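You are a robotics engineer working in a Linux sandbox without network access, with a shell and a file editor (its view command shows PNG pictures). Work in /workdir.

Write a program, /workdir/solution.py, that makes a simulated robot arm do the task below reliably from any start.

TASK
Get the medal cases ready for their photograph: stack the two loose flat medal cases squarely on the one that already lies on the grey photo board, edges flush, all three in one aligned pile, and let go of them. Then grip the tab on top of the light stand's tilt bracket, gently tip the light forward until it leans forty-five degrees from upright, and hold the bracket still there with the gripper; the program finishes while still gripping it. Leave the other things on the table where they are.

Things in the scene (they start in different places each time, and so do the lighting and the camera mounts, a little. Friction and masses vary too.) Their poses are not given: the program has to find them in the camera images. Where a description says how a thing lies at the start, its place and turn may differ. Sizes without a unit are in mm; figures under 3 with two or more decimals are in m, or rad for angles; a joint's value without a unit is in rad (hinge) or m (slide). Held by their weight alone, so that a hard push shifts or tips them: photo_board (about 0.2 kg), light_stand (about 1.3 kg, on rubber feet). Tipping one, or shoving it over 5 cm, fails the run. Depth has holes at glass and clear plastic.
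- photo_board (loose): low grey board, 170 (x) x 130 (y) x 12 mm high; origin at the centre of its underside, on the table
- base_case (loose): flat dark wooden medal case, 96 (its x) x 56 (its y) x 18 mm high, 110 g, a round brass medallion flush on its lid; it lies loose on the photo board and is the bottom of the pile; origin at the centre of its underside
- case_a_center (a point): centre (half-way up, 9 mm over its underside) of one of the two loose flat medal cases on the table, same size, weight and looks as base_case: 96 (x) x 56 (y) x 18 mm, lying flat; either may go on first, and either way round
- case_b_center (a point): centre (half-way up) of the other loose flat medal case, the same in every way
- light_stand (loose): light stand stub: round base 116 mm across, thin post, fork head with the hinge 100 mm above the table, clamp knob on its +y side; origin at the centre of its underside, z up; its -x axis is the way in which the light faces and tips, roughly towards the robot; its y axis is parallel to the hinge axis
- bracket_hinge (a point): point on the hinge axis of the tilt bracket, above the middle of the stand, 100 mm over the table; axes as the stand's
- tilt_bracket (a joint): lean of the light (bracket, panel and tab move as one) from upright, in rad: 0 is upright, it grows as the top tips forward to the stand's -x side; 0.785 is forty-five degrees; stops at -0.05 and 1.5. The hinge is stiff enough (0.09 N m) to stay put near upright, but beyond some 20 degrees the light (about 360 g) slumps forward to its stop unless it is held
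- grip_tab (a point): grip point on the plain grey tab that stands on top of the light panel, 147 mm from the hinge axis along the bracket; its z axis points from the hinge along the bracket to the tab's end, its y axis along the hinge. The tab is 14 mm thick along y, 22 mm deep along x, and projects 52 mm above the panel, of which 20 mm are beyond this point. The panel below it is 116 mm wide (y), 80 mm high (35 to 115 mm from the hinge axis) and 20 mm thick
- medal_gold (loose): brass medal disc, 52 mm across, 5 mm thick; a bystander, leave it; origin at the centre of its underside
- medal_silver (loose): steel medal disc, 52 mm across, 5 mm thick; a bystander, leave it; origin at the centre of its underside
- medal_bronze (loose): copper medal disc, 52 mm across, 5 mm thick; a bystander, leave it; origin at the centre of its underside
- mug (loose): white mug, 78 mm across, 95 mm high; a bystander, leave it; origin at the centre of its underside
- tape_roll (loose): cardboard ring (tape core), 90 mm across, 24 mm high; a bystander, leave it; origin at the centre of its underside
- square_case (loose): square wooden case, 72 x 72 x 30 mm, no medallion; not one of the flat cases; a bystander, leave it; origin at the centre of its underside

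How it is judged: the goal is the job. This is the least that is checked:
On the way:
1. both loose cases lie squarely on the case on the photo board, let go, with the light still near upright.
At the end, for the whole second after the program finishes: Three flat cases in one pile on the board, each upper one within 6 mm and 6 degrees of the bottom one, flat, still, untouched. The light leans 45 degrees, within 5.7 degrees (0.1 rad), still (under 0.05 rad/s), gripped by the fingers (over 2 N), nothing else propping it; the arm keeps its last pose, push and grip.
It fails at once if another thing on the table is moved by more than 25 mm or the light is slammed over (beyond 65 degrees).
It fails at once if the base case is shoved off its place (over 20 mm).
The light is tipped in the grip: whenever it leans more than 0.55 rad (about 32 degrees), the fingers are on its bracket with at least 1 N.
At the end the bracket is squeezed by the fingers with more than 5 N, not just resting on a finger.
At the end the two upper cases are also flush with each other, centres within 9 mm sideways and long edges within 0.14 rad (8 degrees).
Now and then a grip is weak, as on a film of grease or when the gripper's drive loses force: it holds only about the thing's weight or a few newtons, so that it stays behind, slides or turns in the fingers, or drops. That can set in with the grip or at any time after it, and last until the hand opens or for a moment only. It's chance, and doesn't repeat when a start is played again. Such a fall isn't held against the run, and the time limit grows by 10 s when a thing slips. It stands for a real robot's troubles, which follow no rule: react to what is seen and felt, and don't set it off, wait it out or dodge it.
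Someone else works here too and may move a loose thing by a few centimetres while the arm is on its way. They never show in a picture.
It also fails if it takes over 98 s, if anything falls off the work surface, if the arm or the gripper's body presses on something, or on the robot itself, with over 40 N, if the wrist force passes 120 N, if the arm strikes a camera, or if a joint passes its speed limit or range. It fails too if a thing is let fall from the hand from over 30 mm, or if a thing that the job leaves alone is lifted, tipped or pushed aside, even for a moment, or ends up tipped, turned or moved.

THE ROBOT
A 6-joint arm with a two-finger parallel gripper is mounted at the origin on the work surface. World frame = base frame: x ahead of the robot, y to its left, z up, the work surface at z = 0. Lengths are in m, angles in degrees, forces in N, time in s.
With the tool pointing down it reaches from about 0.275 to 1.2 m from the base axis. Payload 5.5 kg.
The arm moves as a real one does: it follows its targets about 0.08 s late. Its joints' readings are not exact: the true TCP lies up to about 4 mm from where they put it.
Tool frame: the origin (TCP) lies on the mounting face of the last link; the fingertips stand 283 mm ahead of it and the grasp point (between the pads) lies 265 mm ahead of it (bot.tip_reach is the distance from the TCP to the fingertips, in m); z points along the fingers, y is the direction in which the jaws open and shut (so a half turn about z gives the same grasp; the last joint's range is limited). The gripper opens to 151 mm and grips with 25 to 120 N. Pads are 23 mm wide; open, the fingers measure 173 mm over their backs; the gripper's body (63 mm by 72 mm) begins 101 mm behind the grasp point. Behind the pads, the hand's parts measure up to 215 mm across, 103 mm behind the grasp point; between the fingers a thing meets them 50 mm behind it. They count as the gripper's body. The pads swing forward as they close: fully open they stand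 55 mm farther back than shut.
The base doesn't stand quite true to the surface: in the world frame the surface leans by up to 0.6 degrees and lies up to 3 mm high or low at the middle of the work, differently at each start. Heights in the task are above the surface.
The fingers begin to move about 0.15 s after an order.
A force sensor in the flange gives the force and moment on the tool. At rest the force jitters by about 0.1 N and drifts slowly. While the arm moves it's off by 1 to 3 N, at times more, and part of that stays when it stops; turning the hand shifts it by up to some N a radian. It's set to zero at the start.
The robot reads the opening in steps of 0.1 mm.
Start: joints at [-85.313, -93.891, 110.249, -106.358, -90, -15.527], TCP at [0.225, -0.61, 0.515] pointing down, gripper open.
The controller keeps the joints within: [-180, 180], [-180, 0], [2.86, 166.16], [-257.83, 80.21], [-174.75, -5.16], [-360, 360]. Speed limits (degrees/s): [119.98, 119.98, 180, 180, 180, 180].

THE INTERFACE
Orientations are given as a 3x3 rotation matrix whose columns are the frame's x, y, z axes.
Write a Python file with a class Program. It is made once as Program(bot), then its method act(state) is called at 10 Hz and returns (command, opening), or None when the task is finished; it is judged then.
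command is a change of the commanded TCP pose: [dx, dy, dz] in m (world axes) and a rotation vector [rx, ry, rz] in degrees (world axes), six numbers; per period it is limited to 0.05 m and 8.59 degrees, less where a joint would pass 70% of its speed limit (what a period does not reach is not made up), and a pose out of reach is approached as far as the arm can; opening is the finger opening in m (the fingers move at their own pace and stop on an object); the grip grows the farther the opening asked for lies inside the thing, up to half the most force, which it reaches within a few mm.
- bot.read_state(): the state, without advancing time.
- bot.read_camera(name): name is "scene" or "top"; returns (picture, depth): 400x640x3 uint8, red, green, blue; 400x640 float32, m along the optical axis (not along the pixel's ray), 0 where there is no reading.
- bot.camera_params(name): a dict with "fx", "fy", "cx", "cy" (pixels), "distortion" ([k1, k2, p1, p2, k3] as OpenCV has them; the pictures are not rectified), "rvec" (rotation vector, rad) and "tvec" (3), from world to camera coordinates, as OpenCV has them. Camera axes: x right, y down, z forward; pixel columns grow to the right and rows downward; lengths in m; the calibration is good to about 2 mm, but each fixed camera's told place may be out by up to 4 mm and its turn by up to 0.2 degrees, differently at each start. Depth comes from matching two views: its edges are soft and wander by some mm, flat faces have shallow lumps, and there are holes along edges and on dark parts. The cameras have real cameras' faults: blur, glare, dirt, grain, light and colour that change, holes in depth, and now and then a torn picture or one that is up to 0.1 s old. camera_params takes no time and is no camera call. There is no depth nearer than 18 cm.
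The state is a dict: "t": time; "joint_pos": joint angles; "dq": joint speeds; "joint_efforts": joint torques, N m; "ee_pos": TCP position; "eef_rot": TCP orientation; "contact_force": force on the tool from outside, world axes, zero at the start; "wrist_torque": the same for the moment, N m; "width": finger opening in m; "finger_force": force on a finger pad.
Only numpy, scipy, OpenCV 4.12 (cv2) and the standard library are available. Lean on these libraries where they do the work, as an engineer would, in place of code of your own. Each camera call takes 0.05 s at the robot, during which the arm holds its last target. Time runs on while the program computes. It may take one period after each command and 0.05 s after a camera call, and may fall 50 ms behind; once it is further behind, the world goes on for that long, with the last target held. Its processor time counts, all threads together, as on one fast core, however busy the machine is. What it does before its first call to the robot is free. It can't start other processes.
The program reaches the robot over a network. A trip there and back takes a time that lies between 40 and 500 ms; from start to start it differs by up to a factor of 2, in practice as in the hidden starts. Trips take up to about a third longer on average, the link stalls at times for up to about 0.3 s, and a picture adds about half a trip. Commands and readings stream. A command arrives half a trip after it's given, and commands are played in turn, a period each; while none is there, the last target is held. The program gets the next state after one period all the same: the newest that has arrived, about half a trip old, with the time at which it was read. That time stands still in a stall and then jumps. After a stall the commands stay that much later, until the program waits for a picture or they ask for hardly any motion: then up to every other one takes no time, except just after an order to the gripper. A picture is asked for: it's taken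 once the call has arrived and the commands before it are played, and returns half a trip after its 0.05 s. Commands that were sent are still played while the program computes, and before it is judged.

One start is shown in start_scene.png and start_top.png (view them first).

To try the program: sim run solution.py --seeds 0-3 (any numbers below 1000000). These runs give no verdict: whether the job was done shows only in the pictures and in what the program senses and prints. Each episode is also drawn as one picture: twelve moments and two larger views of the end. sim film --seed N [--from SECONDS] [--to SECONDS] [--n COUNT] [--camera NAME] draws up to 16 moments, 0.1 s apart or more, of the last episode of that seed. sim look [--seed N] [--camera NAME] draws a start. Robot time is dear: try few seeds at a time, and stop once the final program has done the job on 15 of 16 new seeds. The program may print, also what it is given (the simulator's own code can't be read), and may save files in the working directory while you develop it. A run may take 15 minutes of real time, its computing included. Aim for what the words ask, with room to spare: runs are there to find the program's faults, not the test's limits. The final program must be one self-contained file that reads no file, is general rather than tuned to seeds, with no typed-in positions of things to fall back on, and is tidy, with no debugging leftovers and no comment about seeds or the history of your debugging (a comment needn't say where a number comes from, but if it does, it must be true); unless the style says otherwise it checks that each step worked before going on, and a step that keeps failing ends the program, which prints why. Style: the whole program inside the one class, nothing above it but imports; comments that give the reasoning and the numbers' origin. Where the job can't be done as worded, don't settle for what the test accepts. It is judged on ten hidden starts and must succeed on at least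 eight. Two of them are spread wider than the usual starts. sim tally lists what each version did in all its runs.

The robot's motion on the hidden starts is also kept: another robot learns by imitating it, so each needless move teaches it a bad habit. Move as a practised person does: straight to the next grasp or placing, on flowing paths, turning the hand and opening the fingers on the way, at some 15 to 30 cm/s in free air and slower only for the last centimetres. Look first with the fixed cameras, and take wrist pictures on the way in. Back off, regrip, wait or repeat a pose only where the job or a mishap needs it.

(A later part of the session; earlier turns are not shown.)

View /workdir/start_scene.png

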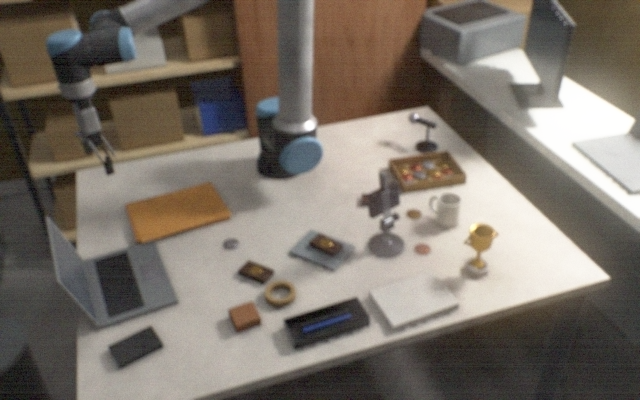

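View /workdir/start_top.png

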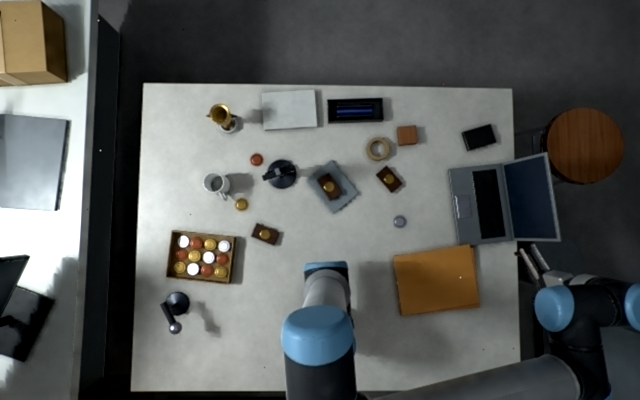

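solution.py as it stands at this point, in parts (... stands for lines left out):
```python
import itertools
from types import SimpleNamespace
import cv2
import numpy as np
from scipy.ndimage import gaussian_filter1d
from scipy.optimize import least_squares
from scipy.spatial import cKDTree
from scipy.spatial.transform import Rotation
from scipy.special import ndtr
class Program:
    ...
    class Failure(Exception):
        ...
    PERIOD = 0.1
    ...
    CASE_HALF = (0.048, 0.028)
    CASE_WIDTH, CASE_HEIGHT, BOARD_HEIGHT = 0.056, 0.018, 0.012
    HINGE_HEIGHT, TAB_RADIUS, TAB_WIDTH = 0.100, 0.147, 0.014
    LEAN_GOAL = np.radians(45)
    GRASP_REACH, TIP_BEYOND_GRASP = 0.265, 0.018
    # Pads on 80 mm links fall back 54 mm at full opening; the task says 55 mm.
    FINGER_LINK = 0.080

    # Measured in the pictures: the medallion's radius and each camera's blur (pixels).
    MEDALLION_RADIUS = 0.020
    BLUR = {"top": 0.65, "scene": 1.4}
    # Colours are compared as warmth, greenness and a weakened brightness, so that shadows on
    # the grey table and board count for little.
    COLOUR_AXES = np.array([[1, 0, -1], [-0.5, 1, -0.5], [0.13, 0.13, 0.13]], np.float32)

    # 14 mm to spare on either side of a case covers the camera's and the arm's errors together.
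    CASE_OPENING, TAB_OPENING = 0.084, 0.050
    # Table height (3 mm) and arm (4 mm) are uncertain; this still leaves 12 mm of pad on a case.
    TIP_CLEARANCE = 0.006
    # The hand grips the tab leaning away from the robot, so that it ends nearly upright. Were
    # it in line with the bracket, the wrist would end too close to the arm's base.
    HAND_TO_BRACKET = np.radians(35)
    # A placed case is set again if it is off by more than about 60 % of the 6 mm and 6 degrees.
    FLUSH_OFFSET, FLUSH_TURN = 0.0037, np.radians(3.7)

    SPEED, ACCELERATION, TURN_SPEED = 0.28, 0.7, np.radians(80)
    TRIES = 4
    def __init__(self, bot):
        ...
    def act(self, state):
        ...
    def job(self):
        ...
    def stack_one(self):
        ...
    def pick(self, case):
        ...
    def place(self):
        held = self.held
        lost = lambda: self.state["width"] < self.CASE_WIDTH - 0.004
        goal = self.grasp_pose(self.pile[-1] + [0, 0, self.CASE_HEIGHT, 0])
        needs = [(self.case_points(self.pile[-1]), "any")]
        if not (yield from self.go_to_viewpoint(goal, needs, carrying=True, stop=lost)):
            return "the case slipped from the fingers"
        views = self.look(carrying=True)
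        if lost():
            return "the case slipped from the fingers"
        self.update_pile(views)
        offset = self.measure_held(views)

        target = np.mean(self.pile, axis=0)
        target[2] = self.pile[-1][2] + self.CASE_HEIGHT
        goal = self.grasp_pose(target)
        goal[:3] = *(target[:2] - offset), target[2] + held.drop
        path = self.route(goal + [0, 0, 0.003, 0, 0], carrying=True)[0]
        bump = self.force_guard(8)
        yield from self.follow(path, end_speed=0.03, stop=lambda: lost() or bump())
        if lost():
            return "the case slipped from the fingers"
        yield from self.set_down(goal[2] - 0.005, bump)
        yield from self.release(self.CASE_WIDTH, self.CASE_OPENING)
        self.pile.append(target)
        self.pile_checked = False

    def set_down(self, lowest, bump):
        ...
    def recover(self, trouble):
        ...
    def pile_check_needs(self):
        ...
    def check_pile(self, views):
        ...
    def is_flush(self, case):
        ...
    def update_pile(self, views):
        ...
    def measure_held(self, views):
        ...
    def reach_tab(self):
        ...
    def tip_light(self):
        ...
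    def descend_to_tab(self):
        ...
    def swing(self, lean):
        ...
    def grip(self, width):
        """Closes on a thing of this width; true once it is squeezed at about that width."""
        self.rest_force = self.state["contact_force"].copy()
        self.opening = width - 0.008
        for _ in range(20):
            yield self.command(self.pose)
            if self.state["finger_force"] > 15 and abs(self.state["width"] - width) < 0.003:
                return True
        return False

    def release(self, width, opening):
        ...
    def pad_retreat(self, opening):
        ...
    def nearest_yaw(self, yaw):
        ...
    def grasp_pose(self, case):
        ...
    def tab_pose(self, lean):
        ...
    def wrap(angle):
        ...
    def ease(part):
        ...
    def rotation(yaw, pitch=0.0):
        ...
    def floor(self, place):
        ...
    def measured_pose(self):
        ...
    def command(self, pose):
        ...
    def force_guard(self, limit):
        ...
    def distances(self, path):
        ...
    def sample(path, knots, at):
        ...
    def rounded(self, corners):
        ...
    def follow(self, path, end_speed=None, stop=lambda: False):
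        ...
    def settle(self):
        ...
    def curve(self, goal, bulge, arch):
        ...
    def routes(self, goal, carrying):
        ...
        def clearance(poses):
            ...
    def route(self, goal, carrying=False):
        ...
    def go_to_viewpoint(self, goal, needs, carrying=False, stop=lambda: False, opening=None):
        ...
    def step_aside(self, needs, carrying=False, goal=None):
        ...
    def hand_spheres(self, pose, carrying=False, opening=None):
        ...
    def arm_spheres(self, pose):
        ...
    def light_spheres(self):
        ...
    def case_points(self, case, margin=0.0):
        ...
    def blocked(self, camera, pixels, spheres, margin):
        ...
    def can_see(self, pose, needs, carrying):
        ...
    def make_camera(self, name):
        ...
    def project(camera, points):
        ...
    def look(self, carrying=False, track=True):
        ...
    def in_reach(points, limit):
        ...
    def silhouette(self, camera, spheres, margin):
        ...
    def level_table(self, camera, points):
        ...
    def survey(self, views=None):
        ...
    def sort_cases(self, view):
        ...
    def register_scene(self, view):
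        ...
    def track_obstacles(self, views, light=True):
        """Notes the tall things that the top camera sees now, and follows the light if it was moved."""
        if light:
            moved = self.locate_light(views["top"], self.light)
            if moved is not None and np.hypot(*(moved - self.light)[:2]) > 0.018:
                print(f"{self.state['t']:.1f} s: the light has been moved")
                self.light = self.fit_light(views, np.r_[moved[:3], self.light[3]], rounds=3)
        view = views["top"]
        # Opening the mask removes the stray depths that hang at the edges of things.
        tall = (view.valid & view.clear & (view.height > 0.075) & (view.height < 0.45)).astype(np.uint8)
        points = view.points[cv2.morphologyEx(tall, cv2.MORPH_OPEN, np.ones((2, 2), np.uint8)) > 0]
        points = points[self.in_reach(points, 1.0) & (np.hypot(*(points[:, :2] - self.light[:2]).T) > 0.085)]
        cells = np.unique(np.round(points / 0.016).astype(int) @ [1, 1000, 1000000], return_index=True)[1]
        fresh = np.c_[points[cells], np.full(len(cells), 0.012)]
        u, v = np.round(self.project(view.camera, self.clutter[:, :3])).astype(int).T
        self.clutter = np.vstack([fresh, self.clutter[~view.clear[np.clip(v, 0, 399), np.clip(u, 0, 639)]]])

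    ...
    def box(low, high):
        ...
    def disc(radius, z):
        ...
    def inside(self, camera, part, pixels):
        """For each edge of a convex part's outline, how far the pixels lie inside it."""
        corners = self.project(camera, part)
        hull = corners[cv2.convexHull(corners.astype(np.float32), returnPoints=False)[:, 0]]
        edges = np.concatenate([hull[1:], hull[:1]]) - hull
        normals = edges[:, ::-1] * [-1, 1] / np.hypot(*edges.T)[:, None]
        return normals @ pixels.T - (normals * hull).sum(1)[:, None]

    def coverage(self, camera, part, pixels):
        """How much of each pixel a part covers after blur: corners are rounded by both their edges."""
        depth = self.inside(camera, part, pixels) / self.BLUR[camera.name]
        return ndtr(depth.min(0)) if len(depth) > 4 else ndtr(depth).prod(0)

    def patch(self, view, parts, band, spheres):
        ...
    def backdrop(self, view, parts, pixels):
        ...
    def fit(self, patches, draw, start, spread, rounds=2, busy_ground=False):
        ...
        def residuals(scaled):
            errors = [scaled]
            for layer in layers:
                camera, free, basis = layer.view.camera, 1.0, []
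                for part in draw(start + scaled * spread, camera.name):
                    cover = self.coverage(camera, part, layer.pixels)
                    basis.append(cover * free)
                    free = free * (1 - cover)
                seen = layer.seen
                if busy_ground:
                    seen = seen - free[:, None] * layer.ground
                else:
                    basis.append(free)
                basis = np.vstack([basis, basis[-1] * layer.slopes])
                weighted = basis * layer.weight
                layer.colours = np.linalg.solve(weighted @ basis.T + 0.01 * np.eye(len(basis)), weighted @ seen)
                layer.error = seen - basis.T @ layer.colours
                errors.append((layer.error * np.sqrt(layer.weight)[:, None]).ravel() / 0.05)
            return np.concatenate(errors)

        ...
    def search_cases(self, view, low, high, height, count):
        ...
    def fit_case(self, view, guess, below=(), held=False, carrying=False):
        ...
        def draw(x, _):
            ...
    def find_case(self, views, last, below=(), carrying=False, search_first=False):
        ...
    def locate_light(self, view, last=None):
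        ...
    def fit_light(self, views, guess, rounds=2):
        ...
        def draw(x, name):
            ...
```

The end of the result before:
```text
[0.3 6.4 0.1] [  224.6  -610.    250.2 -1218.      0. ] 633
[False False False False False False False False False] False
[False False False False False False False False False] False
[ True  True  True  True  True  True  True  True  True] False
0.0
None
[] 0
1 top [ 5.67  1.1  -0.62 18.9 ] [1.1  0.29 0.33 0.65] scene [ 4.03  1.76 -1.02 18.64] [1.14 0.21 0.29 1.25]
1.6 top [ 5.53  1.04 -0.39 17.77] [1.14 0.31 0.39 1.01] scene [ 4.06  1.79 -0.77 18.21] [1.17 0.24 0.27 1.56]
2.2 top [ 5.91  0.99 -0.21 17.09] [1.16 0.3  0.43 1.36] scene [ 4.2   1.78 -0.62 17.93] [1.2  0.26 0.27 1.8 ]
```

```bash
cd /workdir; python3 - <<'E'
s=open('solution.py').read()
def R(a,b):
    global s
    assert s.count(a)==1,a;s=s.replace(a,b)
R("np.ones((2, 2), np.uint8)) > 0]","np.ones((2, 2), np.uint8)) & tall > 0]")
R("MEDALLION_RADIUS = 0.020","MEDALLION_RADIUS = 0.019")
R('BLUR = {"top": 0.65, "scene": 1.4}','BLUR = {"top": 0.9, "scene": 1.7}\n    BLEED = {"top": 0.5, "scene": 0.9}')
R("def coverage(self, camera, part, pixels):","def coverage(self, camera, part, pixels, bleed):")
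R("depth = self.inside(camera, part, pixels) / self.BLUR[camera.name]","depth = (self.inside(camera, part, pixels) - bleed) / self.BLUR[camera.name]")
R("""for part in draw(start + scaled * spread, camera.name):
                    cover = self.coverage(camera, part, layer.pixels)""","""for i, part in enumerate(draw(start + scaled * spread, camera.name)):
                    cover = self.coverage(camera, part, layer.pixels, self.BLEED[camera.name] * (i > 0 and not busy_ground))""")
R("TIP_CLEARANCE = 0.006","TIP_CLEARANCE = 0.008")
R("goal + [0, 0, 0.003, 0, 0], carrying=True)[0]","goal + [0, 0, 0.0015, 0, 0], carrying=True)[0]")
R("        yield from self.set_down(goal[2] - 0.005, bump)\n","")
R('abs(self.state["width"] - width) < 0.003','abs(self.state["width"] - width + 0.0015) < 0.003')
R('self.CASE_WIDTH - 0.004','self.CASE_WIDTH - 0.006')
open('solution.py','w').write(s)
E
cat > cal_tail.py <<'E'
_B2=Program
class Program(_B2):
    FLUSH_OFFSET,FLUSH_TURN=.012,.2
    def pile_check_needs(s): return [] if s.pile_checked else [(s.case_points(s.pile[-1],.012),"top")]
    def measure_held(s,views):
        r=_B2.measure_held(s,views)
        s.log.setdefault('held',[]).append(dict(pic=len(s.log['pics'])//2-1,pose=s.pose.copy(),held=dict(vars(s.held)),offset=r,pile=[c.copy() for c in s.pile],loose=[c.copy() for c in s.loose],light=s.light.copy(),warp=s.cameras['scene'].warp.copy(),table=s.table,topc=s.cameras['top'].centre,bias=s.bias));return r
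    def release(s,*a):
        if s.log.get('held'): s.log['held'][-1].setdefault('rel',s.pose.copy())
        yield from _B2.release(s,*a)
    def is_flush(s,c):
        s.log['held'][-1].setdefault('res',c.copy());s.log['held'][-1].setdefault('respic',len(s.log['pics'])//2-1);return _B2.is_flush(s,c)
    def swing(s,lean):
        yield from _B2.swing(s,lean)
        print('back to stop',s.state['t']);first=s.light[3];sh=s.pose-s.tab_pose(first)
        for a in np.r_[np.linspace(first,.03,25),np.arange(.025,-.16,-.005)]:
            yield s.command(s.tab_pose(a)+sh)
            if a<.03:
                R=s.rotation(s.light[2]);F=s.state['contact_force'];h=np.r_[s.light[:2]+s.bias,.1]
                M=(s.state['wrist_torque']+np.cross(s.state['ee_pos']-h,F))@R[:,1]
                print('%.3f:%.2f'%(a,M),end=' ')
        print();return True
E
cat solution.py dbg_tail.py cal_tail.py > dbg.py; time sim run dbg.py --seeds 0-7 | grep -v "case top .* None$"
```

```text
seed 0: ran (35.33 s, 0.9 s of it while the program computed)
  peaks (forces smoothed over 0.04 s; joint_speed as a share of its limit): {'wrist_N': 20.97, 'joint_speed': 0.36}
  printed:
    LOG 34385
      0.4 case top  [ 568.8 -401.9   15.7   18. ] [ 0.2 -1.4 -0.   1.3] sh1.00 [0.29 0.05 0.17] [ 0.14 -0.01  0.05] e0.031
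      0.4 case top  [459.6 -75.5  29.7  18. ] [ 0.5  2.7  0.  -7.1] sh1.00 [0.34 0.06 0.19] [ 0.14 -0.01  0.09] e0.037
      0.4 case top  [448.3 361.4  20.5 162. ] [-1.3  0.9  0.   1.3] sh1.00 [0.35 0.03 0.18] [ 0.08 -0.01  0.24] e0.039
      0.4 case top  [ 714.5 -330.4   28.2  126. ] None sh1.00 [ 0.09 -0.01  0.  ] [ 0.3  -0.03  0.18] e0.067
      0.4 case scene  [450.2 -70.8  29.8  18. ] [-6.9  1.7  0.  -7.4] sh1.00 [0.16 0.08 0.07] [ 0.16 -0.03  0.16] e0.022
      0.4 case scene  [443.2 -69.   29.8  10.6] [ 0.2 -0.  -0.  -0.1] sh1.00 [0.16 0.08 0.07] [ 0.16 -0.03  0.16] e0.021
      0.4 case scene  [ 559.  -401.3   15.7   18. ] [-5.  -1.2 -0.   1.4] sh1.00 [0.17 0.06 0.08] [ 0.15 -0.02  0.13] e0.020
      0.4 case scene  [ 554.  -402.5   15.7   19.4] [-0.1 -0.  -0.  -0. ] sh1.00 [0.17 0.06 0.08] [ 0.15 -0.02  0.13] e0.020
      0.4 case scene  [433.  368.3  20.5 162. ] [-5.5  1.1  0.   1.1] sh1.00 [0.28 0.08 0.14] [ 0.17 -0.03  0.19] e0.027
      0.4 case scene  [427.6 369.4  20.5 163.1] [ 0.3 -0.  -0.  -0.1] sh1.00 [0.28 0.08 0.14] [ 0.17 -0.03  0.19] e0.030
      0.4 light [586.8 153.7 -12.    4.6] [584.  154.1 -11.    2.3] ([('top', 1305, np.float64(0.016032357199475728)), ('scene', 3166, np.float64(0.04937204763646431))], array([-0.001,  0.004]))
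      cpu 1.19 at 0.0
      3.9 case scene  [ 569.  -403.3   15.7   19.3] [-0.1 -0.3 -0.  -0.6] sh0.95 [0.19 0.07 0.09] [ 0.15 -0.02  0.13] e0.023
      7.3 case scene  [460.2 -72.8  29.8  10.9] [0.3 0.4 0.  1. ] sh0.93 [0.17 0.08 0.08] [ 0.17 -0.03  0.16] e0.023
      7.3 case scene HELD [ 494.8 -178.2   81.7   12. ] [-1.6  5.2  0.  -0.3] sh0.55 [0.11 0.05 0.02] [ 0.14 -0.03  0.14] e0.040
      11.9 case top  [460.2 -72.8  47.8  10.9] [-0.3 -1.8 -0.   1.1] sh1.00 [0.34 0.07 0.2 ] [ 0.15 -0.01  0.07] e0.037
      11.9 FLUSH [-0.3 -1.8] 1.1
      11.9 case scene  [447.  362.3  20.5 163.3] [ 0.3  0.1  0.  -0.3] sh1.00 [0.34 0.08 0.17] [ 0.18 -0.02  0.21] e0.036
      16.0 case scene  [459.9 -74.6  47.7  12. ] [ 1.5 -0.6 -0.  -1.5] sh0.98 [0.14 0.04 0.05] [ 0.1  -0.02  0.1 ] e0.027
      16.0 case scene HELD [458.  -11.2  99.7  11.8] [-0.2 -2.1 -0.   0.7] sh0.54 [0.12 0.07 0.03] [ 0.17 -0.03  0.15] e0.027
      cpu 0.21 at 17.6
      20.4 case top  [460.  -73.7  65.7  11.5] [ 1.2  1.3  0.  -0.9] sh1.00 [0.34 0.07 0.2 ] [ 0.14 -0.01  0.09] e0.033
      20.4 FLUSH [1.1 0.4] -0.3
      20.4 light [584.  154.1 -11.    2.3] [584.3 158.5 -12.    2.1] ([('scene', 3081, np.float64(0.04609826157550457))], array([-0., -0.]))
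      cpu 0.17 at 19.9
      27.4 light [584.3 158.5 -12.   45. ] [583.6 158.2 -12.2  40.1] ([('top', 1338, np.float64(0.02022016600216327)), ('scene', 2992, np.float64(0.04135282296067329))], array([0.001, 0.   ]))
    back to stop 27.3833
    0.025:-5.57 0.020:-6.01 0.015:-6.01 0.010:-5.10 0.005:-5.78 -0.000:-5.88 -0.005:-6.16 -0.010:-6.15 -0.015:-6.16 -0.020:-6.14 -0.025:-6.19 -0.030:-6.14 -0.035:-6.10 -0.040:-6.14 -0.045:-6.20 -0.050:-6.27 -0.055:-6.21 -0.060:-6.14 -0.065:-6.14 -0.070:-6.14 -0.075:-6.23 -0.080:-6.26 -0.085:-6.19 -0.090:-6.29 -0.095:-6.40 -0.100:-6.31 -0.105:-6.38 -0.110:-6.49 -0.115:-6.26 -0.120:-6.35 -0.125:-6.26 -0.130:-6.07 -0.135:-5.99 -0.140:-5.98 -0.145:-5.93 -0.150:-5.91 -0.155:-5.73 
    end 33.6833 bias [ 0.917 -3.701] ff 62.31513267571245 F [-8.487 -3.598 14.287] light [ 0.584  0.158 -0.21   0.785]
seed 1: ran (33.08 s, 0.97 s of it while the program computed)
  peaks (forces smoothed over 0.04 s; joint_speed as a share of its limit): {'wrist_N': 48.02, 'joint_speed': 0.4}
  printed:
    LOG 34166
      0.3 case top  [380.  212.7  18.6  90. ] [ 0.1  0.3 -0.  -6.1] sh1.00 [0.37 0.03 0.15] [0.1  0.01 0.11] e0.047
      0.3 case top  [ 440.3 -313.6   16.7   36. ] [-0.3 -1.4 -0.  -6.3] sh1.00 [0.29 0.03 0.12] [0.08 0.   0.06] e0.032
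      0.3 case top  [535.3 -63.5  28.5  54. ] [-0.4 -2.  -0.  -2. ] sh1.00 [0.33 0.02 0.12] [0.11 0.   0.13] e0.040
      0.3 case top  [ 678.7 -378.1   26.3  108. ] None sh1.00 [ 0.12 -0.01 -0.01] [ 0.28 -0.02  0.2 ] e0.088
      0.3 case scene  [548.9 -79.5  28.3  54. ] [-7.3  5.9  0.1 -2.5] sh1.00 [0.17 0.05 0.06] [ 0.13 -0.03  0.14] e0.027
      0.3 case scene  [541.6 -73.6  28.4  51.5] [-0.1  0.2  0.   0.6] sh1.00 [0.17 0.05 0.06] [ 0.13 -0.03  0.14] e0.032
      0.3 case scene  [ 454.  -325.    16.6   36. ] [-5.1  2.2  0.1 -6.7] sh1.00 [0.15 0.04 0.06] [ 0.13 -0.02  0.12] e0.021
      0.3 case scene  [ 448.9 -322.7   16.6   29.3] [ 0.1 -0.  -0.  -0. ] sh1.00 [0.15 0.04 0.06] [ 0.13 -0.02  0.12] e0.022
      0.3 light [541.6 121.6   2.3   4.6] [538.1 125.3   2.5   3.3] ([('top', 1201, np.float64(0.03531009104492251)), ('scene', 3164, np.float64(0.037532918014131056))], array([ 0.004, -0.   ]))
      cpu 1.10 at 0.0
      3.6 case scene  [ 440.  -315.    16.7   29.7] [ 0.1 -0.1 -0.  -0.1] sh0.94 [0.15 0.03 0.06] [ 0.13 -0.02  0.11] e0.024
      6.7 case top  [534.9 -65.5  28.5  52. ] [-0.4  0.1  0.  -0.6] sh0.88 [0.3  0.03 0.12] [ 0.11 -0.    0.13] e0.036
      6.7 case scene HELD [ 496.5 -166.4   80.4 -133.4] [0.2 6.2 0.  0.7] sh0.55 [0.03 0.03 0.04] [ 0.14 -0.02  0.11] e0.044
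      10.2 case top  [534.9 -65.5  46.5  52. ] [-3.6  1.   0.  -0.4] sh1.00 [0.32 0.03 0.12] [0.1  0.   0.12] e0.039
      10.2 FLUSH [-3.6  1. ] -0.4
      10.2 case top  [380.1 213.   18.6  83.9] [ 0.2  0.  -0.   0. ] sh0.97 [0.36 0.03 0.15] [0.1  0.01 0.11] e0.042
      14.7 case scene  [531.3 -64.5  46.5  51.5] [ 0.5 -1.4 -0.   0.2] sh0.88 [0.13 0.03 0.04] [ 0.12 -0.02  0.11] e0.021
      14.7 case scene HELD [ 504.7  -47.5   98.4 -128.4] [-1.9  1.   0.   1. ] sh0.60 [0.07 0.03 0.02] [ 0.12 -0.02  0.13] e0.048
      cpu 0.21 at 16.2
      18.8 case top  [533.1 -65.   64.5  51.8] [ 0.6  1.5 -0.   0.8] sh1.00 [0.33 0.03 0.13] [0.11 0.   0.12] e0.039
      18.8 FLUSH [-1.2  2. ] 0.6
      18.8 light [538.1 125.3   2.5   3.3] [538.4 125.4   3.1   3.5] ([('top', 1202, np.float64(0.034507233983963444)), ('scene', 2996, np.float64(0.03720841952369033))], array([0.002, 0.   ]))
      cpu 0.20 at 18.4
      25.3 light [538.4 125.4   3.1  45. ] [540.3 127.3   2.5  43.3] ([('top', 1224, np.float64(0.08136441396427285)), ('scene', 2966, np.float64(0.03195795019857625))], array([ 0.001, -0.001]))
    back to stop 25.275
    0.025:-4.57 0.020:-4.51 0.015:-3.99 0.010:-4.39 0.005:-4.38 -0.000:-4.54 -0.005:-4.53 -0.010:-4.56 -0.015:-4.44 -0.020:-4.55 -0.025:-4.54 -0.030:-4.45 -0.035:-4.64 -0.040:-4.56 -0.045:-4.63 -0.050:-4.62 -0.055:-4.44 -0.060:-4.40 -0.065:-4.67 -0.070:-4.60 -0.075:-4.52 -0.080:-4.67 -0.085:-4.70 -0.090:-4.58 -0.095:-4.56 -0.100:-4.39 -0.105:-4.38 -0.110:-4.35 -0.115:-4.54 -0.120:-4.31 -0.125:-4.04 -0.130:-3.91 -0.135:-3.98 -0.140:-3.89 -0.145:-3.91 -0.150:-3.73 -0.155:-3.60 
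    end 31.5833 bias [ 3.561 -4.015] ff 65.00291537792918 F [-8.145 -0.742 44.205] light [0.538 0.125 0.054 0.785]
seed 2: ran (33.93 s, 1.19 s of it while the program computed)
  peaks (forces smoothed over 0.04 s; joint_speed as a share of its limit): {'wrist_N': 39.49, 'joint_speed': 0.32}; upsets: ['case_a was moved 19 mm at 3.1 s']
  printed:
    LOG 11211
      0.7 case top  [ 593.  -337.7   15.6  144. ] [ 1.6 -2.1 -0.   0.3] sh1.00 [0.31 0.06 0.16] [ 0.17 -0.01  0.04] e0.034
      0.7 case top  [472.4 276.9  19.  162. ] [-1.   3.4  0.   1. ] sh1.00 [0.42 0.06 0.23] [ 0.2  -0.01  0.08] e0.045
      0.7 case top  [ 407.8 -238.7   27.8  144. ] [-1.2  3.   0.  10.1] sh1.00 [0.33 0.06 0.18] [ 0.17 -0.01  0.05] e0.031
      0.7 case top  [ 730.4 -298.4   28.1    0. ] None sh1.00 [ 0.14 -0.    0.  ] [ 0.31 -0.01  0.16] e0.087
      0.7 case scene  [ 408.6 -233.7   27.8  144. ] [-2.6  1.1  0.   9.1] sh1.00 [0.19 0.06 0.06] [ 0.17 -0.03  0.13] e0.020
      0.7 case scene  [ 406.  -232.5   27.8  153.1] [-0.2  0.  -0.   0.7] sh1.00 [0.19 0.06 0.06] [ 0.17 -0.03  0.13] e0.021
      0.7 case scene  [ 600.6 -337.8   15.6  144. ] [-6.1  1.9 -0.   0.3] sh1.00 [0.24 0.07 0.1 ] [ 0.16 -0.03  0.14] e0.022
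      0.7 case scene  [ 594.5 -336.    15.6  144.3] [-0. -0. -0.  0.] sh1.00 [0.24 0.07 0.1 ] [ 0.16 -0.03  0.14] e0.022
      0.7 case scene  [473.4 278.3  19.  162. ] [-5.3  3.4  0.   0.4] sh1.00 [0.19 0.04 0.06] [ 0.24 -0.01  0.22] e0.019
      0.7 case scene  [468.2 281.6  19.  162.4] [-0. -0. -0.  0.] sh1.00 [0.19 0.04 0.06] [ 0.24 -0.01  0.22] e0.019
      0.7 light [548.2  12.7  12.3   4.6] [552.6  10.1  14.1   6.8] ([('top', 1202, np.float64(0.03940491255412111)), ('scene', 3163, np.float64(0.04399449950791253))], array([-0.001,  0.   ]))
      cpu 1.23 at 0.0
      4.0 case scene  [ 594.6 -339.8   15.6  144.3] None sh0.98 [0.25 0.07 0.1 ] [ 0.15 -0.02  0.13] e0.020
      4.0 case scene  [ 612.6 -349.8   15.6  144. ] [-1.7  1.4  0.   0.1] sh1.00 [0.25 0.07 0.1 ] [ 0.15 -0.02  0.13] e0.021
      4.0 case scene  [ 610.9 -348.5   15.6  144.2] [ 0. -0. -0. -0.] sh1.00 [0.25 0.07 0.1 ] [ 0.15 -0.02  0.13] e0.021
      cpu 0.25 at 3.6
      7.5 case top  [ 406.6 -235.7   27.8  154.1] [0.6 0.4 0.  1.6] sh0.68 [0.29 0.06 0.17] [ 0.18 -0.01  0.04] e0.029
      7.5 case scene HELD [ 424.7 -310.9   79.8  -26.4] [ 4.3 11.2  0.1 -3.4] sh0.55 [0.19 0.06 0.08] [ 0.17 -0.02  0.11] e0.069
      12.1 case top  [ 406.6 -235.7   45.8  154.1] [ 0.  -6.1 -0.  -1.1] sh1.00 [0.26 0.05 0.15] [ 0.13 -0.01  0.04] e0.032
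      12.1 case scene  [ 406.6 -235.7   45.8  154.1] [ 2.1 -3.7 -0.   1.3] sh1.00 [0.18 0.05 0.07] [ 0.16 -0.03  0.11] e0.027
      12.1 FLUSH [ 2.1 -3.7] 1.3
      12.1 case scene  [471.4 280.3  19.  163. ] [ 0.2 -0.1 -0.  -0.9] sh1.00 [0.2  0.04 0.06] [ 0.24 -0.01  0.21] e0.020
      cpu 0.27 at 11.7
      16.3 case scene  [ 408.7 -239.4   45.8  155.4] [-0.  -0.6 -0.  -0.2] sh1.00 [0.18 0.05 0.05] [ 0.14 -0.03  0.11] e0.030
      16.3 case scene HELD [ 422.  -128.9   97.8  -24.4] [ 2.1 -6.7 -0.   0.8] sh0.54 [0.18 0.05 0.03] [ 0.18 -0.03  0.14] e0.036
      19.9 case top  [ 407.7 -237.5   63.8  154.7] [-1.4  2.   0.   0.9] sh0.99 [0.29 0.05 0.17] [ 0.19 -0.01  0.07] e0.033
      19.9 FLUSH [-0.4  0.2] 1.6
      19.9 light [552.6  10.1  14.1   6.8] [552.5  10.3  14.3   6.7] ([('top', 1201, np.float64(0.03751085674062152)), ('scene', 3168, np.float64(0.042453555676060316))], array([-0.001,  0.   ]))
      cpu 0.20 at 19.5
      26.0 light [552.5  10.3  14.3  45. ] [553.5   7.8  16.1  41.7] ([('top', 1318, np.float64(0.04609572366693672)), ('scene', 2997, np.float64(0.03283116152406268))], array([-0.002, -0.   ]))
    back to stop 26.0083
    0.025:-1.99 0.020:-1.62 0.015:-2.10 0.010:-2.33 0.005:-2.31 -0.000:-2.45 -0.005:-2.30 -0.010:-2.34 -0.015:-2.38 -0.020:-2.51 -0.025:-2.51 -0.030:-2.51 -0.035:-2.58 -0.040:-2.60 -0.045:-2.47 -0.050:-2.52 -0.055:-2.42 -0.060:-2.45 -0.065:-2.47 -0.070:-2.42 -0.075:-2.53 -0.080:-2.53 -0.085:-2.16 -0.090:-2.40 -0.095:-2.17 -0.100:-2.02 -0.105:-1.96 -0.110:-1.95 -0.115:-1.77 -0.120:-1.78 -0.125:-1.83 -0.130:-1.59 -0.135:-1.58 -0.140:-1.61 -0.145:-1.47 -0.150:-1.40 -0.155:-1.21 
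    end 32.3333 bias [-3.973 -6.315] ff 64.0373588190414 F [-3.219  1.775 29.588] light [0.552 0.01  0.249 0.785]
seed 3: ran (32.93 s, 1.09 s of it while the program computed)
  peaks (forces smoothed over 0.04 s; joint_speed as a share of its limit): {'wrist_N': 90.86, 'joint_speed': 0.42}; upsets: ['case_a was moved 25 mm at 2.2 s']
  printed:
    LOG 79897
      0.4 case top  [ 536.7 -389.9   19.4   54. ] [-1.3 -1.6 -0.   8.5] sh1.00 [0.26 0.06 0.12] [ 0.16 -0.02  0.07] e0.032
      0.4 case top  [508.6 148.4  19.5  54. ] [-1.1 -0.8 -0.   1.7] sh1.00 [0.35 0.06 0.18] [0.16 0.01 0.1 ] e0.041
      0.4 case top  [ 523.3 -187.    31.4  162. ] [0.6 2.  0.  4.2] sh1.00 [0.29 0.07 0.13] [ 0.17 -0.02  0.1 ] e0.034
      0.4 case top  [ 686.6 -290.5   32.8   90. ] None sh1.00 [ 0.09 -0.02 -0.  ] [ 0.22 -0.02  0.16] e0.063
      0.4 case scene  [ 537.9 -190.9   31.5  162. ] [-3.5  2.6 -0.   3.9] sh1.00 [0.17 0.07 0.04] [ 0.19 -0.04  0.17] e0.020
      0.4 case scene  [ 534.5 -188.3   31.5  166. ] [-0.1  0.  -0.   0. ] sh1.00 [0.17 0.07 0.04] [ 0.19 -0.04  0.17] e0.021
      0.4 case scene  [ 553.4 -393.5   19.5   54. ] [-6.1 -0.7 -0.1  9.4] sh1.00 [0.15 0.07 0.04] [ 0.17 -0.03  0.15] e0.022
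      0.4 case scene  [ 547.3 -394.2   19.5   63.4] [-0.1  0.1 -0.   0.1] sh1.00 [0.15 0.07 0.04] [ 0.17 -0.03  0.15] e0.023
      0.4 case scene  [521.5 137.6  19.6  54. ] [-3.5  6.3 -0.   3.6] sh0.80 [0.16 0.08 0.08] [ 0.25 -0.05  0.16] e0.026
      0.4 case scene  [517.9 143.9  19.6  57.6] [-0.1 -0.1 -0.  -0.3] sh0.74 [0.16 0.08 0.08] [ 0.25 -0.05  0.16] e0.024
      0.4 light [639.  167.9  11.6   4.6] [652.7 170.6  15.5  11.3] ([('top', 1208, np.float64(0.04871185116109255)), ('scene', 3265, np.float64(0.05489280678137582))], array([-0.003,  0.001]))
      cpu 1.30 at 0.0
      3.6 case scene  [ 535.4 -391.5   19.4   62.5] None sh0.85 [0.13 0.07 0.03] [ 0.17 -0.03  0.15] e0.023
      3.6 case scene  [ 529.4 -373.5   19.3   72. ] [-6.9  2.2 -0.1 -8.1] sh0.86 [0.13 0.06 0.03] [ 0.17 -0.03  0.15] e0.024
      3.6 case scene  [ 522.6 -371.3   19.3   63.9] [0.  0.1 0.  0. ] sh0.84 [0.13 0.06 0.03] [ 0.17 -0.03  0.15] e0.025
      cpu 0.30 at 3.2
      7.2 case top  [ 523.9 -184.9   31.4  166.3] [ 0.1 -0.   0.  -0. ] sh0.96 [0.25 0.06 0.11] [ 0.14 -0.02  0.08] e0.031
      7.2 case scene HELD [ 486.  -271.    83.4 -169. ] [4.  2.5 0.  0.9] sh0.56 [0.11 0.05 0.01] [ 0.16 -0.03  0.14] e0.037
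      cpu 0.17 at 6.9
      11.3 case top  [ 523.9 -184.9   49.4  166.3] [-4.8  0.1 -0.  -0.6] sh1.00 [0.25 0.06 0.12] [ 0.12 -0.02  0.07] e0.029
      11.3 FLUSH [-4.8  0.1] -0.6
      11.3 case top  [507.5 147.6  19.5  55.7] [-0.1  0.1 -0.   0.1] sh0.94 [0.32 0.06 0.17] [0.14 0.   0.11] e0.038
      16.1 case scene  [ 519.1 -184.8   49.4  165.7] [ 2.5 -1.5  0.  -1. ] sh1.00 [0.14 0.04 0.02] [ 0.12 -0.02  0.12] e0.029
      16.1 case scene HELD [ 515.9  -95.   101.3 -188.2] [-1.5  0.2 -0.  -0.6] sh0.56 [0.09 0.05 0.01] [ 0.18 -0.03  0.13] e0.019
      20.5 case top  [ 521.5 -184.9   67.4  166. ] [ 0.5  0.   0.  -0.3] sh1.00 [0.3  0.07 0.15] [ 0.16 -0.02  0.08] e0.033
      20.5 FLUSH [-1.9  0.1] -0.6
      20.5 light [652.7 170.6  15.5  11.3] [648.2 172.8  17.7  11. ] ([('scene', 3251, np.float64(0.051701206307161664))], array([0., 0.]))
      cpu 0.16 at 20.1
      25.3 light [648.2 172.8  17.7  45. ] [648.1 174.5  17.2  45.9] ([('scene', 3078, np.float64(0.04042897518159823))], array([-0.,  0.]))
    back to stop 25.3333
    0.025:0.95 0.020:1.05 0.015:0.55 0.010:0.45 0.005:0.43 -0.000:0.54 -0.005:0.58 -0.010:0.51 -0.015:0.49 -0.020:0.48 -0.025:0.48 -0.030:0.48 -0.035:0.49 -0.040:0.52 -0.045:0.42 -0.050:0.64 -0.055:0.35 -0.060:0.28 -0.065:0.02 -0.070:-0.01 -0.075:0.00 -0.080:-0.19 -0.085:-0.07 -0.090:-0.22 -0.095:-0.11 -0.100:0.16 -0.105:-0.00 -0.110:-0.17 -0.115:0.03 -0.120:-0.09 -0.125:0.16 -0.130:0.08 -0.135:0.12 -0.140:0.16 -0.145:0.48 -0.150:0.27 -0.155:0.27 
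< truncated lines 137-143 >
....8  1.2  0.  -7.4] sh1.00 [0.29 0.07 0.12] [0.23 0.04 0.15] e0.036
      0.4 case top  [479.5 -39.6  29.4   0. ] [-1.2  0.9  0.   7.3] sh1.00 [0.28 0.08 0.13] [0.19 0.01 0.08] e0.035
      0.4 case top  [ 599.  -374.2   29.2   36. ] None sh1.00 [ 0.11 -0.01 -0.  ] [ 0.25 -0.01  0.14] e0.083
      0.4 case scene  [484.4 -44.8  29.3   0. ] None
      0.4 case scene  [ 479.  -326.5   18.    36. ] [-2.7  2.9  0.   1.1] sh1.00 [0.16 0.07 0.05] [ 0.17 -0.02  0.14] e0.036
      0.4 case scene  [ 476.3 -323.6   18.1   37.1] [ 0.1  0.  -0.   0.1] sh1.00 [0.16 0.07 0.05] [ 0.17 -0.02  0.14] e0.032
      0.4 case scene  [533.9 256.1  16.3 144. ] [-6.7  3.3  0.   8.2] sh1.00 [0.18 0.06 0.03] [ 0.2  -0.03  0.2 ] e0.031
      0.4 case scene  [527.2 259.4  16.3 152.3] [-0.3  1.3 -0.   2. ] sh1.00 [0.18 0.06 0.04] [ 0.2  -0.03  0.2 ] e0.023
      0.4 light [655.9 -29.1  20.5   4.6] [669.2 -34.1  25.4   9.9] ([('top', 1240, np.float64(0.03204048668081911)), ('scene', 3435, np.float64(0.04080206978141762))], array([ 0.   , -0.001]))
      cpu 0.93 at 0.0
      3.9 case scene  [ 481.  -324.5   18.    37.9] [-0.4 -0.2  0.  -1.4] sh0.91 [0.15 0.06 0.05] [ 0.16 -0.02  0.14] e0.034
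      7.4 case top  [478.4 -38.8  29.4   7.3] [ 0.1 -0.  -0.   0.1] sh0.88 [0.29 0.08 0.14] [0.19 0.01 0.09] e0.036
      7.4 case scene HELD [ 479.2 -160.7   81.4 -164.8] [ 1.5  3.8 -0.  -1.3] sh0.55 [0.14 0.06 0.05] [ 0.16 -0.02  0.12] e0.038
      11.2 case top  [478.4 -38.8  47.4   7.3] [-1.3 -1.3  0.  -0.5] sh0.97 [0.31 0.08 0.16] [0.16 0.   0.05] e0.037
      11.2 FLUSH [-1.3 -1.3] -0.5
      11.2 case scene  [535.9 258.1  16.3 154.6] [-0.2 -0.1  0.  -0.4] sh1.00 [0.19 0.06 0.04] [ 0.19 -0.03  0.19] e0.025
      15.2 case top  [477.1 -40.1  47.4   6.8] [ 0.2  0.4 -0.   0.1] sh0.97 [0.28 0.08 0.14] [ 0.17 -0.    0.06] e0.042
      15.2 case scene HELD [ 470.9  122.2   99.4 -186.2] [ 3.4 -1.  -0.  -0.9] sh0.54 [0.14 0.04 0.  ] [ 0.17 -0.03  0.17] e0.022
      19.2 case top  [477.7 -39.4  65.4   7.1] [-2.   1.4  0.  -0.1] sh0.94 [0.26 0.07 0.13] [0.18 0.   0.07] e0.030
      19.2 FLUSH [-2.7  0.7] -0.3
      19.2 light [669.2 -34.1  25.4   9.9] [669.7 -34.5  28.6   9. ] ([('scene', 3434, np.float64(0.038373081003190354))], array([0., 0.]))
      cpu 0.24 at 18.8
      24.9 light [669.7 -34.5  28.6  45. ] [669.1 -34.6  29.6  44.4] ([('top', 1176, np.float64(0.046716808733491814)), ('scene', 3281, np.float64(0.031593186722342737))], array([-0., -0.]))
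    back to stop 24.9167
    0.025:1.38 0.020:2.50 0.015:1.74 0.010:1.65 0.005:1.55 -0.000:1.61 -0.005:1.60 -0.010:1.60 -0.015:1.59 -0.020:1.58 -0.025:1.50 -0.030:1.48 -0.035:1.67 -0.040:1.67 -0.045:1.57 -0.050:1.75 -0.055:1.58 -0.060:1.44 -0.065:1.62 -0.070:1.57 -0.075:1.31 -0.080:1.37 -0.085:1.38 -0.090:1.23 -0.095:1.30 -0.100:1.27 -0.105:1.43 -0.110:1.44 -0.115:1.59 -0.120:1.53 -0.125:1.59 -0.130:1.50 -0.135:1.38 -0.140:1.63 -0.145:1.60 -0.150:1.71 -0.155:1.02 
    end 31.1917 bias [-2.155 -2.537] ff 65.44472592417151 F [-5.881  4.642 54.668] light [ 0.67  -0.034  0.499  0.785]
seed 5: ran (30.95 s, 1.02 s of it while the program computed)
  peaks (forces smoothed over 0.04 s; joint_speed as a share of its limit): {'wrist_N': 33.77, 'joint_speed': 0.4}
  printed:
    LOG 93325
      0.5 case top  [376.  256.9  18.5 126. ] [-1.1 -0.4 -0.  -5.6] sh1.00 [0.32 0.05 0.12] [ 0.08 -0.    0.12] e0.036
      0.5 case top  [ 484.5 -217.2   15.2    0. ] [ 1.1 -0.8 -0.  -6.9] sh1.00 [0.25 0.04 0.11] [ 0.06 -0.01  0.03] e0.039
      0.5 case top  [463.6   0.2  28.6 162. ] [ 1.8  2.7  0.  -8. ] sh1.00 [0.27 0.05 0.1 ] [ 0.11 -0.01  0.09] e0.031
      0.5 case top  [ 634.8 -382.1   25.8   72. ] None sh1.00 [ 0.1  -0.01 -0.02] [ 0.2  -0.03  0.17] e0.065
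      0.5 case scene  [380.9 246.5  18.4 126. ] [-5.5  3.3  0.  -5.3] sh1.00 [0.13 0.06 0.04] [ 0.17 -0.03  0.12] e0.022
      0.5 case scene  [375.4 249.8  18.4 120.7] [-0.2  0.1  0.   0. ] sh1.00 [0.13 0.06 0.04] [ 0.17 -0.03  0.13] e0.021
      0.5 case scene  [ 491.6 -224.    15.1    0. ] [-3.8  1.4  0.  -4.9] sh1.00 [0.16 0.07 0.1 ] [ 0.15 -0.02  0.08] e0.036
      0.5 case scene  [ 487.8 -222.6   15.1   -4.9] [-0.2  0.1  0.   0.1] sh1.00 [0.16 0.07 0.1 ] [ 0.15 -0.02  0.08] e0.035
      0.5 light [635.7 -18.  -11.7   4.6] [633.2 -17.2 -12.5   3. ] ([('top', 1280, np.float64(0.04056308364936757)), ('scene', 3422, np.float64(0.04363278409826525))], array([-0., -0.]))
      cpu 0.66 at 0.0
      3.9 case scene  [ 485.6 -218.    15.2   -6.9] [ 0.2 -0.  -0.   1.9] sh0.98 [0.17 0.05 0.1 ] [ 0.14 -0.01  0.07] e0.035
      6.8 case top  [465.4   2.9  28.6 154. ] [0.1 0.1 0.  0.1] sh0.97 [0.26 0.05 0.1 ] [ 0.1  -0.01  0.1 ] e0.029
      6.8 case scene HELD [437.6 -97.7  80.6 -20. ] [ 4.3  5.2  0.  -2. ] sh0.56 [0.13 0.05 0.1 ] [ 0.15 -0.03  0.07] e0.053
      10.7 case top  [465.4   2.9  46.6 154. ] [-3.8 -1.1 -0.   0.2] sh1.00 [0.25 0.05 0.11] [ 0.1  -0.02  0.1 ] e0.029
      10.7 FLUSH [-3.8 -1.1] 0.2
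      10.7 case scene  [374.9 256.5  18.5 120.5] [ 1.4 -1.1 -0.  -1.5] sh0.98 [0.11 0.04 0.04] [ 0.18 -0.02  0.12] e0.022
      13.8 case top  [461.6   1.8  46.6 154.2] [ 0.  0.  0. -0.] sh1.00 [0.28 0.06 0.12] [ 0.11 -0.01  0.08] e0.030
      13.8 case scene HELD [411.  152.   98.6 -43.6] [-6.2  0.8  0.   0.8] sh0.47 [0.02 0.01 0.01] [ 0.09 -0.01  0.17] e0.029
      cpu 0.19 at 13.5
      17.9 case top  [463.5   2.4  64.6 154.1] [ 3.5 -0.4 -0.   0.3] sh1.00 [0.26 0.05 0.11] [ 0.1  -0.01  0.09] e0.031
      17.9 FLUSH [ 1.6 -0.9] 0.5
      17.9 light [633.2 -17.2 -12.5   3. ] [632.9 -17.2 -11.5   2.9] ([('top', 1146, np.float64(0.03677546291046602)), ('scene', 3413, np.float64(0.04190901634097315))], array([ 0.001, -0.   ]))
      cpu 0.18 at 17.6
      23.2 light [632.9 -17.2 -11.5  45. ] [633.5 -17.5  -9.   38.9] ([('scene', 3260, np.float64(0.0356117717968163))], array([ 0., -0.]))
    back to stop 23.25
      cpu 0.20 at 22.9
    0.025:-1.46 0.020:-1.20 0.015:-1.56 0.010:-1.46 0.005:-1.39 -0.000:-1.33 -0.005:-1.35 -0.010:-1.44 -0.015:-1.39 -0.020:-1.38 -0.025:-1.52 -0.030:-1.21 -0.035:-1.43 -0.040:-1.55 -0.045:-1.48 -0.050:-1.36 -0.055:-1.46 -0.060:-1.58 -0.065:-1.53 -0.070:-1.43 -0.075:-1.40 -0.080:-1.65 -0.085:-1.35 -0.090:-1.24 -0.095:-1.18 -0.100:-1.10 -0.105:-1.20 -0.110:-1.20 -0.115:-1.19 -0.120:-0.86 -0.125:-0.85 -0.130:-0.56 -0.135:-0.76 -0.140:-0.62 -0.145:-0.60 -0.150:-0.25 -0.155:-0.32 
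    end 29.5667 bias [ 3.249 -5.029] ff 63.96340455394238 F [ 1.116 -4.614 30.833] light [ 0.633 -0.017 -0.201  0.785]
seed 6: ran (33.64 s, 1.3 s of it while the program computed)
  peaks (forces smoothed over 0.04 s; joint_speed as a share of its limit): {'wrist_N': 48.96, 'joint_speed': 0.43}
  printed:
    LOG 25064
      0.3 case top  [ 584.8 -373.8   19.4  126. ] [-1.4 -0.5  0.  -8.2] sh1.00 [0.22 0.08 0.11] [ 0.15 -0.03  0.05] e0.035
      0.3 case top  [468.3  60.1  19.6   0. ] [ 1.2  0.8 -0.  -2.6] sh1.00 [0.28 0.08 0.13] [ 0.17 -0.02  0.08] e0.040
      0.3 case top  [ 495.6 -151.2   31.7   36. ] [ 1.   3.4 -0.   5.2] sh1.00 [0.29 0.09 0.15] [ 0.17 -0.02  0.08] e0.037
      0.3 case top  [ 690.8 -218.9   30.6  162. ] None sh1.00 [ 0.14 -0.01 -0.01] [ 0.31 -0.02  0.18] e0.081
      0.3 case scene  [ 506.6 -153.8   31.6   36. ] [-3.9  3.3  0.   3.9] sh1.00 [0.17 0.06 0.02] [ 0.15 -0.03  0.18] e0.024
      0.3 case scene  [ 502.7 -150.4   31.6   39.9] [ 0.1  0.2 -0.  -0.1] sh1.00 [0.17 0.06 0.02] [ 0.15 -0.02  0.18] e0.026
      0.3 case scene  [ 597.3 -376.3   19.3  126. ] [-6.4 -0.7  0.  -8.1] sh1.00 [0.18 0.06 0.05] [ 0.13 -0.02  0.15] e0.020
      0.3 case scene  [ 591.  -376.9   19.4  117.9] [-0.1 -0.   0.  -0.1] sh1.00 [0.18 0.06 0.05] [ 0.13 -0.02  0.15] e0.020
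      0.3 case scene  [479.4  54.9  19.5  -0. ] [-4.   5.1  0.  -2.7] sh0.99 [0.28 0.07 0.06] [ 0.13 -0.02  0.21] e0.024
      0.3 case scene  [475.4  60.   19.5  -2.7] [ 0.  -0.  -0.  -0.1] sh0.97 [0.28 0.07 0.06] [ 0.13 -0.02  0.21] e0.024
      0.3 light [615.9 109.6 -10.3   4.6] [610.9 108.3  -8.2   1. ] ([('top', 1275, np.float64(0.04133169770303985)), ('scene', 3295, np.float64(0.06072925427199529))], array([-0.   ,  0.001]))
      cpu 0.80 at 0.0
      3.5 case scene  [ 583.3 -374.3   19.4  117.9] [-0.1  0.3  0.  -0.6] sh0.91 [0.18 0.06 0.05] [ 0.12 -0.02  0.14] e0.019
      6.9 case top  [ 496.6 -147.8   31.7   41.2] [-0.1 -0.2  0.   1.3] sh0.84 [0.26 0.08 0.13] [ 0.15 -0.03  0.07] e0.035
      6.9 case scene HELD [ 495.2 -243.2  119.1 -124.1] [-0.7  0.1  0.  -1.5] sh0.34 [0.16 0.04 0.05] [ 0.1  -0.02  0.14] e0.033
      10.8 case top  [ 496.6 -147.8   49.7   41.2] [-1.1  0.1  0.   0.7] sh1.00 [0.3  0.09 0.17] [ 0.17 -0.02  0.07] e0.041
      10.8 FLUSH [-1.1  0.1] 0.7
      10.8 case scene  [469.4  60.9  19.6  -2.6] [-0.1  0.5  0.  -0.3] sh0.96 [0.24 0.06 0.06] [ 0.12 -0.02  0.19] e0.022
      14.2 case scene  [ 495.5 -147.6   49.7   41.9] [-1.3 -0.2  0.  -1.7] sh0.97 [0.14 0.04 0.02] [ 0.1  -0.01  0.12] e0.028
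      14.2 case scene HELD [ 488.1  -89.1  101.6 -142.6] [-0.5  1.2  0.  -0.6] sh0.53 [ 0.11  0.04 -0.02] [ 0.14 -0.02  0.16] e0.034
      cpu 0.41 at 16.0
      19.1 case top  [ 496.1 -147.7   67.7   41.6] [ 2.1  1.3 -0.   0.1] sh1.00 [0.29 0.09 0.16] [ 0.17 -0.03  0.07] e0.038
      19.1 FLUSH [1.5 1.3] 0.5
      19.1 light [610.9 108.3  -8.2   1. ] [609.8 110.2  -9.9  -0.8] ([('scene', 3224, np.float64(0.05746327572378989))], array([ 0., -0.]))
      cpu 0.20 at 18.6
      25.9 light [609.8 110.2  -9.9  45. ] [609.5 110.1  -8.6  44.1] ([('top', 1247, np.float64(0.047521164767103684)), ('scene', 3137, np.float64(0.05026186818632358))], array([-0.001,  0.   ]))
    back to stop 25.8833
      cpu 0.23 at 25.6
    0.025:-0.52 0.020:0.60 0.015:-0.13 0.010:-0.44 0.005:-0.63 -0.000:-0.60 -0.005:-0.43 -0.010:-0.55 -0.015:-0.53 -0.020:-0.60 -0.025:-0.42 -0.030:-0.51 -0.035:-0.58 -0.040:-0.69 -0.045:-0.67 -0.050:-0.52 -0.055:-0.71 -0.060:-0.80 -0.065:-0.78 -0.070:-0.71 -0.075:-0.72 -0.080:-0.66 -0.085:-0.77 -0.090:-0.60 -0.095:-0.75 -0.100:-0.81 -0.105:-0.68 -0.110:-0.74 -0.115:-0.63 -0.120:-0.60 -0.125:-0.56 -0.130:-0.45 -0.135:-0.64 -0.140:-0.42 -0.145:-0.42 -0.150:-0.37 -0.155:-0.35 
    end 32.1917 bias [ 0.252 -1.324] ff 65.1704632001929 F [-8.058 -8.581 40.765] light [ 0.61   0.11  -0.173  0.785]
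seed 7: ran (37.63 s, 1.76 s of it while the program computed)
  peaks (forces smoothed over 0.04 s; joint_speed as a share of its limit): {'wrist_N': 52.9, 'joint_speed': 0.31}
  printed:
    LOG 24264
      0.4 case top  [ 484.6 -317.6   17.6  126. ] [-0.9  1.7  0.  -5. ] sh1.00 [0.2  0.06 0.13] [ 0.19 -0.01  0.04] e0.034
      0.4 case top  [440.4 144.5  20.4  36. ] [ 0.9  1.2  0.  -4. ] sh1.00 [0.22 0.07 0.1 ] [ 0.2  -0.01  0.1 ] e0.039
      0.4 case top  [479.4 -91.4  31.1 162. ] [-0.3  1.8  0.   7.2] sh1.00 [0.22 0.07 0.12] [ 0.2  -0.02  0.08] e0.033
      0.4 case top  [ 594.9 -394.1   29.7   90. ] None sh1.00 [ 0.09 -0.01 -0.01] [ 0.23 -0.02  0.13] e0.057
      0.4 case scene  [489.1 -91.7  31.1 162. ] None sh1.00 [ 0.04  0.06 -0.01] [ 0.17 -0.04  0.17] e0.020
      0.4 case scene  [ 489.7 -313.8   17.7  126. ] [-5.2 -0.8 -0.  -4.6] sh1.00 [0.12 0.06 0.04] [ 0.15 -0.03  0.14] e0.021
      0.4 case scene  [ 484.5 -314.6   17.6  121.4] [-0.1 -0.  -0.   0. ] sh1.00 [0.12 0.06 0.04] [ 0.15 -0.03  0.14] e0.020
      0.4 light [597.1  53.3 -27.2   4.6] [595.4  55.8 -30.    2.3] ([('top', 1297, np.float64(0.037058643086149694)), ('scene', 3363, np.float64(0.04037672786656564))], array([0.002, 0.003]))
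      cpu 0.95 at 0.0
      3.7 case scene  [ 483.7 -315.8   17.6  121. ] [0.1 0.1 0.  0.2] sh0.94 [0.11 0.06 0.04] [ 0.15 -0.03  0.13] e0.020
    5.5 s: the case slipped from the fingers; looking again
      7.2 case top  [ 484.6 -313.5   17.6  126. ] [ 0.9 -0.   0.  -5.5] sh1.00 [0.18 0.06 0.12] [ 0.18 -0.01  0.04] e0.030
      7.2 case top  [440.4 144.5  20.4  36. ] [ 0.9  1.2  0.  -4. ] sh1.00 [0.22 0.06 0.1 ] [ 0.2  -0.01  0.1 ] e0.038
      7.2 case top  [479.4 -91.4  31.1   0. ] [ -0.4   1.7   0.  -10.7] sh1.00 [0.22 0.07 0.12] [ 0.19 -0.02  0.07] e0.032
      7.2 case top  [ 594.9 -394.1   29.7  108. ] None sh1.00 [ 0.08 -0.01 -0.01] [ 0.22 -0.02  0.13] e0.057
      cpu 0.31 at 6.8
      8.7 case scene  [ 485.5 -313.6   17.6  120.5] [ 0.1 -0.4 -0.   1.5] sh0.93 [0.11 0.06 0.04] [ 0.15 -0.03  0.13] e0.020
      12.2 case scene  [479.1 -89.8  31.1 -10.7] None sh0.93 [0.09 0.05 0.01] [ 0.16 -0.03  0.16] e0.022
      12.2 case scene  [489.1 -91.8  31.1 -18. ] None sh0.96 [0.09 0.05 0.01] [ 0.17 -0.03  0.16] e0.019
      12.2 case scene  [ 425.1 -159.8   30.3  -18. ] None
      12.2 case scene HELD [ 481.4 -174.    83.1  -20.4] [ 2.4  4.1  0.  -1.3] sh0.56 [0.09 0.04 0.01] [ 0.13 -0.03  0.13] e0.030
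      cpu 0.22 at 11.4
      cpu 0.23 at 14.0
      16.1 case top  [479.1 -89.8  49.1 -10.7] [-1.  -1.7 -0.   0.2] sh1.00 [0.22 0.07 0.13] [ 0.2  -0.02  0.07] e0.032
      16.1 FLUSH [-1.  -1.7] 0.2
      16.1 case top  [441.2 145.7  20.4  32. ] [ 0.  -0.  -0.   0.2] sh0.95 [0.21 0.07 0.1 ] [ 0.2  -0.01  0.09] e0.037
      20.2 case scene  [478.1 -91.4  49.1 -10.5] [ 4.2 -0.3  0.  -1. ] sh0.99 [0.09 0.03 0.01] [ 0.12 -0.03  0.13] e0.025
      20.2 case scene HELD [431.7 -17.1 101.1  -3.8] [ 0.5 -0.2  0.  -0.3] sh0.53 [ 0.05  0.04 -0.01] [ 0.15 -0.03  0.14] e0.026
      23.9 case top  [478.6 -90.6  67.1 -10.6] [ 0.9 -1.1 -0.  -0.2] sh1.00 [0.19 0.07 0.1 ] [ 0.19 -0.02  0.07] e0.028
      23.9 FLUSH [ 0.5 -2. ] -0.1
      23.9 light [595.4  55.8 -30.    2.3] [595.1  56.1 -29.4   2. ] ([('top', 1259, np.float64(0.03373103057331899)), ('scene', 3352, np.float64(0.04586301376325811))], array([0.001, 0.003]))
      cpu 0.33 at 23.5
      29.9 light [595.1  56.1 -29.4  45. ] [595.6  57.1 -27.2  42.8] ([('top', 1201, np.float64(0.04670386811987589)), ('scene', 3162, np.float64(0.036297351761346554))], array([-0.   ,  0.002]))
    back to stop 29.8833
      cpu 0.27 at 29.4
    0.025:-2.31 0.020:-1.28 0.015:-1.84 0.010:-2.06 0.005:-2.11 -0.000:-2.13 -0.005:-2.07 -0.010:-1.90 -0.015:-1.89 -0.020:-1.97 -0.025:-2.09 -0.030:-2.05 -0.035:-2.12 -0.040:-2.01 -0.045:-2.12 -0.050:-2.19 -0.055:-2.15 -0.060:-2.00 -0.065:-2.03 -0.070:-2.01 -0.075:-2.07 -0.080:-2.06 -0.085:-2.12 -0.090:-1.91 -0.095:-1.92 -0.100:-1.73 -0.105:-1.59 -0.110:-1.80 -0.115:-1.63 -0.120:-1.59 -0.125:-1.57 -0.130:-1.62 -0.135:-1.31 -0.140:-1.32 -0.145:-1.13 -0.150:-1.18 -0.155:-1.19 
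    end 36.2167 bias [-0.301 -3.577] ff 65.57720220414922 F [-4.315  3.64  47.742] light [ 0.595  0.056 -0.513  0.785]
seed 0 drawn, picture: /workdir/pics/film_18_0.png
seed 1 drawn, picture: /workdir/pics/film_18_1.png
seed 2 drawn, picture: /workdir/pics/film_18_2.png
seed 3 drawn, picture: /workdir/pics/film_18_3.png
seed 4 drawn, picture: /workdir/pics/film_18_4.png
seed 5 drawn, picture: /workdir/pics/film_18_5.png
seed 6 drawn, picture: /workdir/pics/film_18_6.png
seed 7 drawn, picture: /workdir/pics/film_18_7.png
8 run

real	1m51.702s
user	0m0.041s
sys	0m0.016s
```

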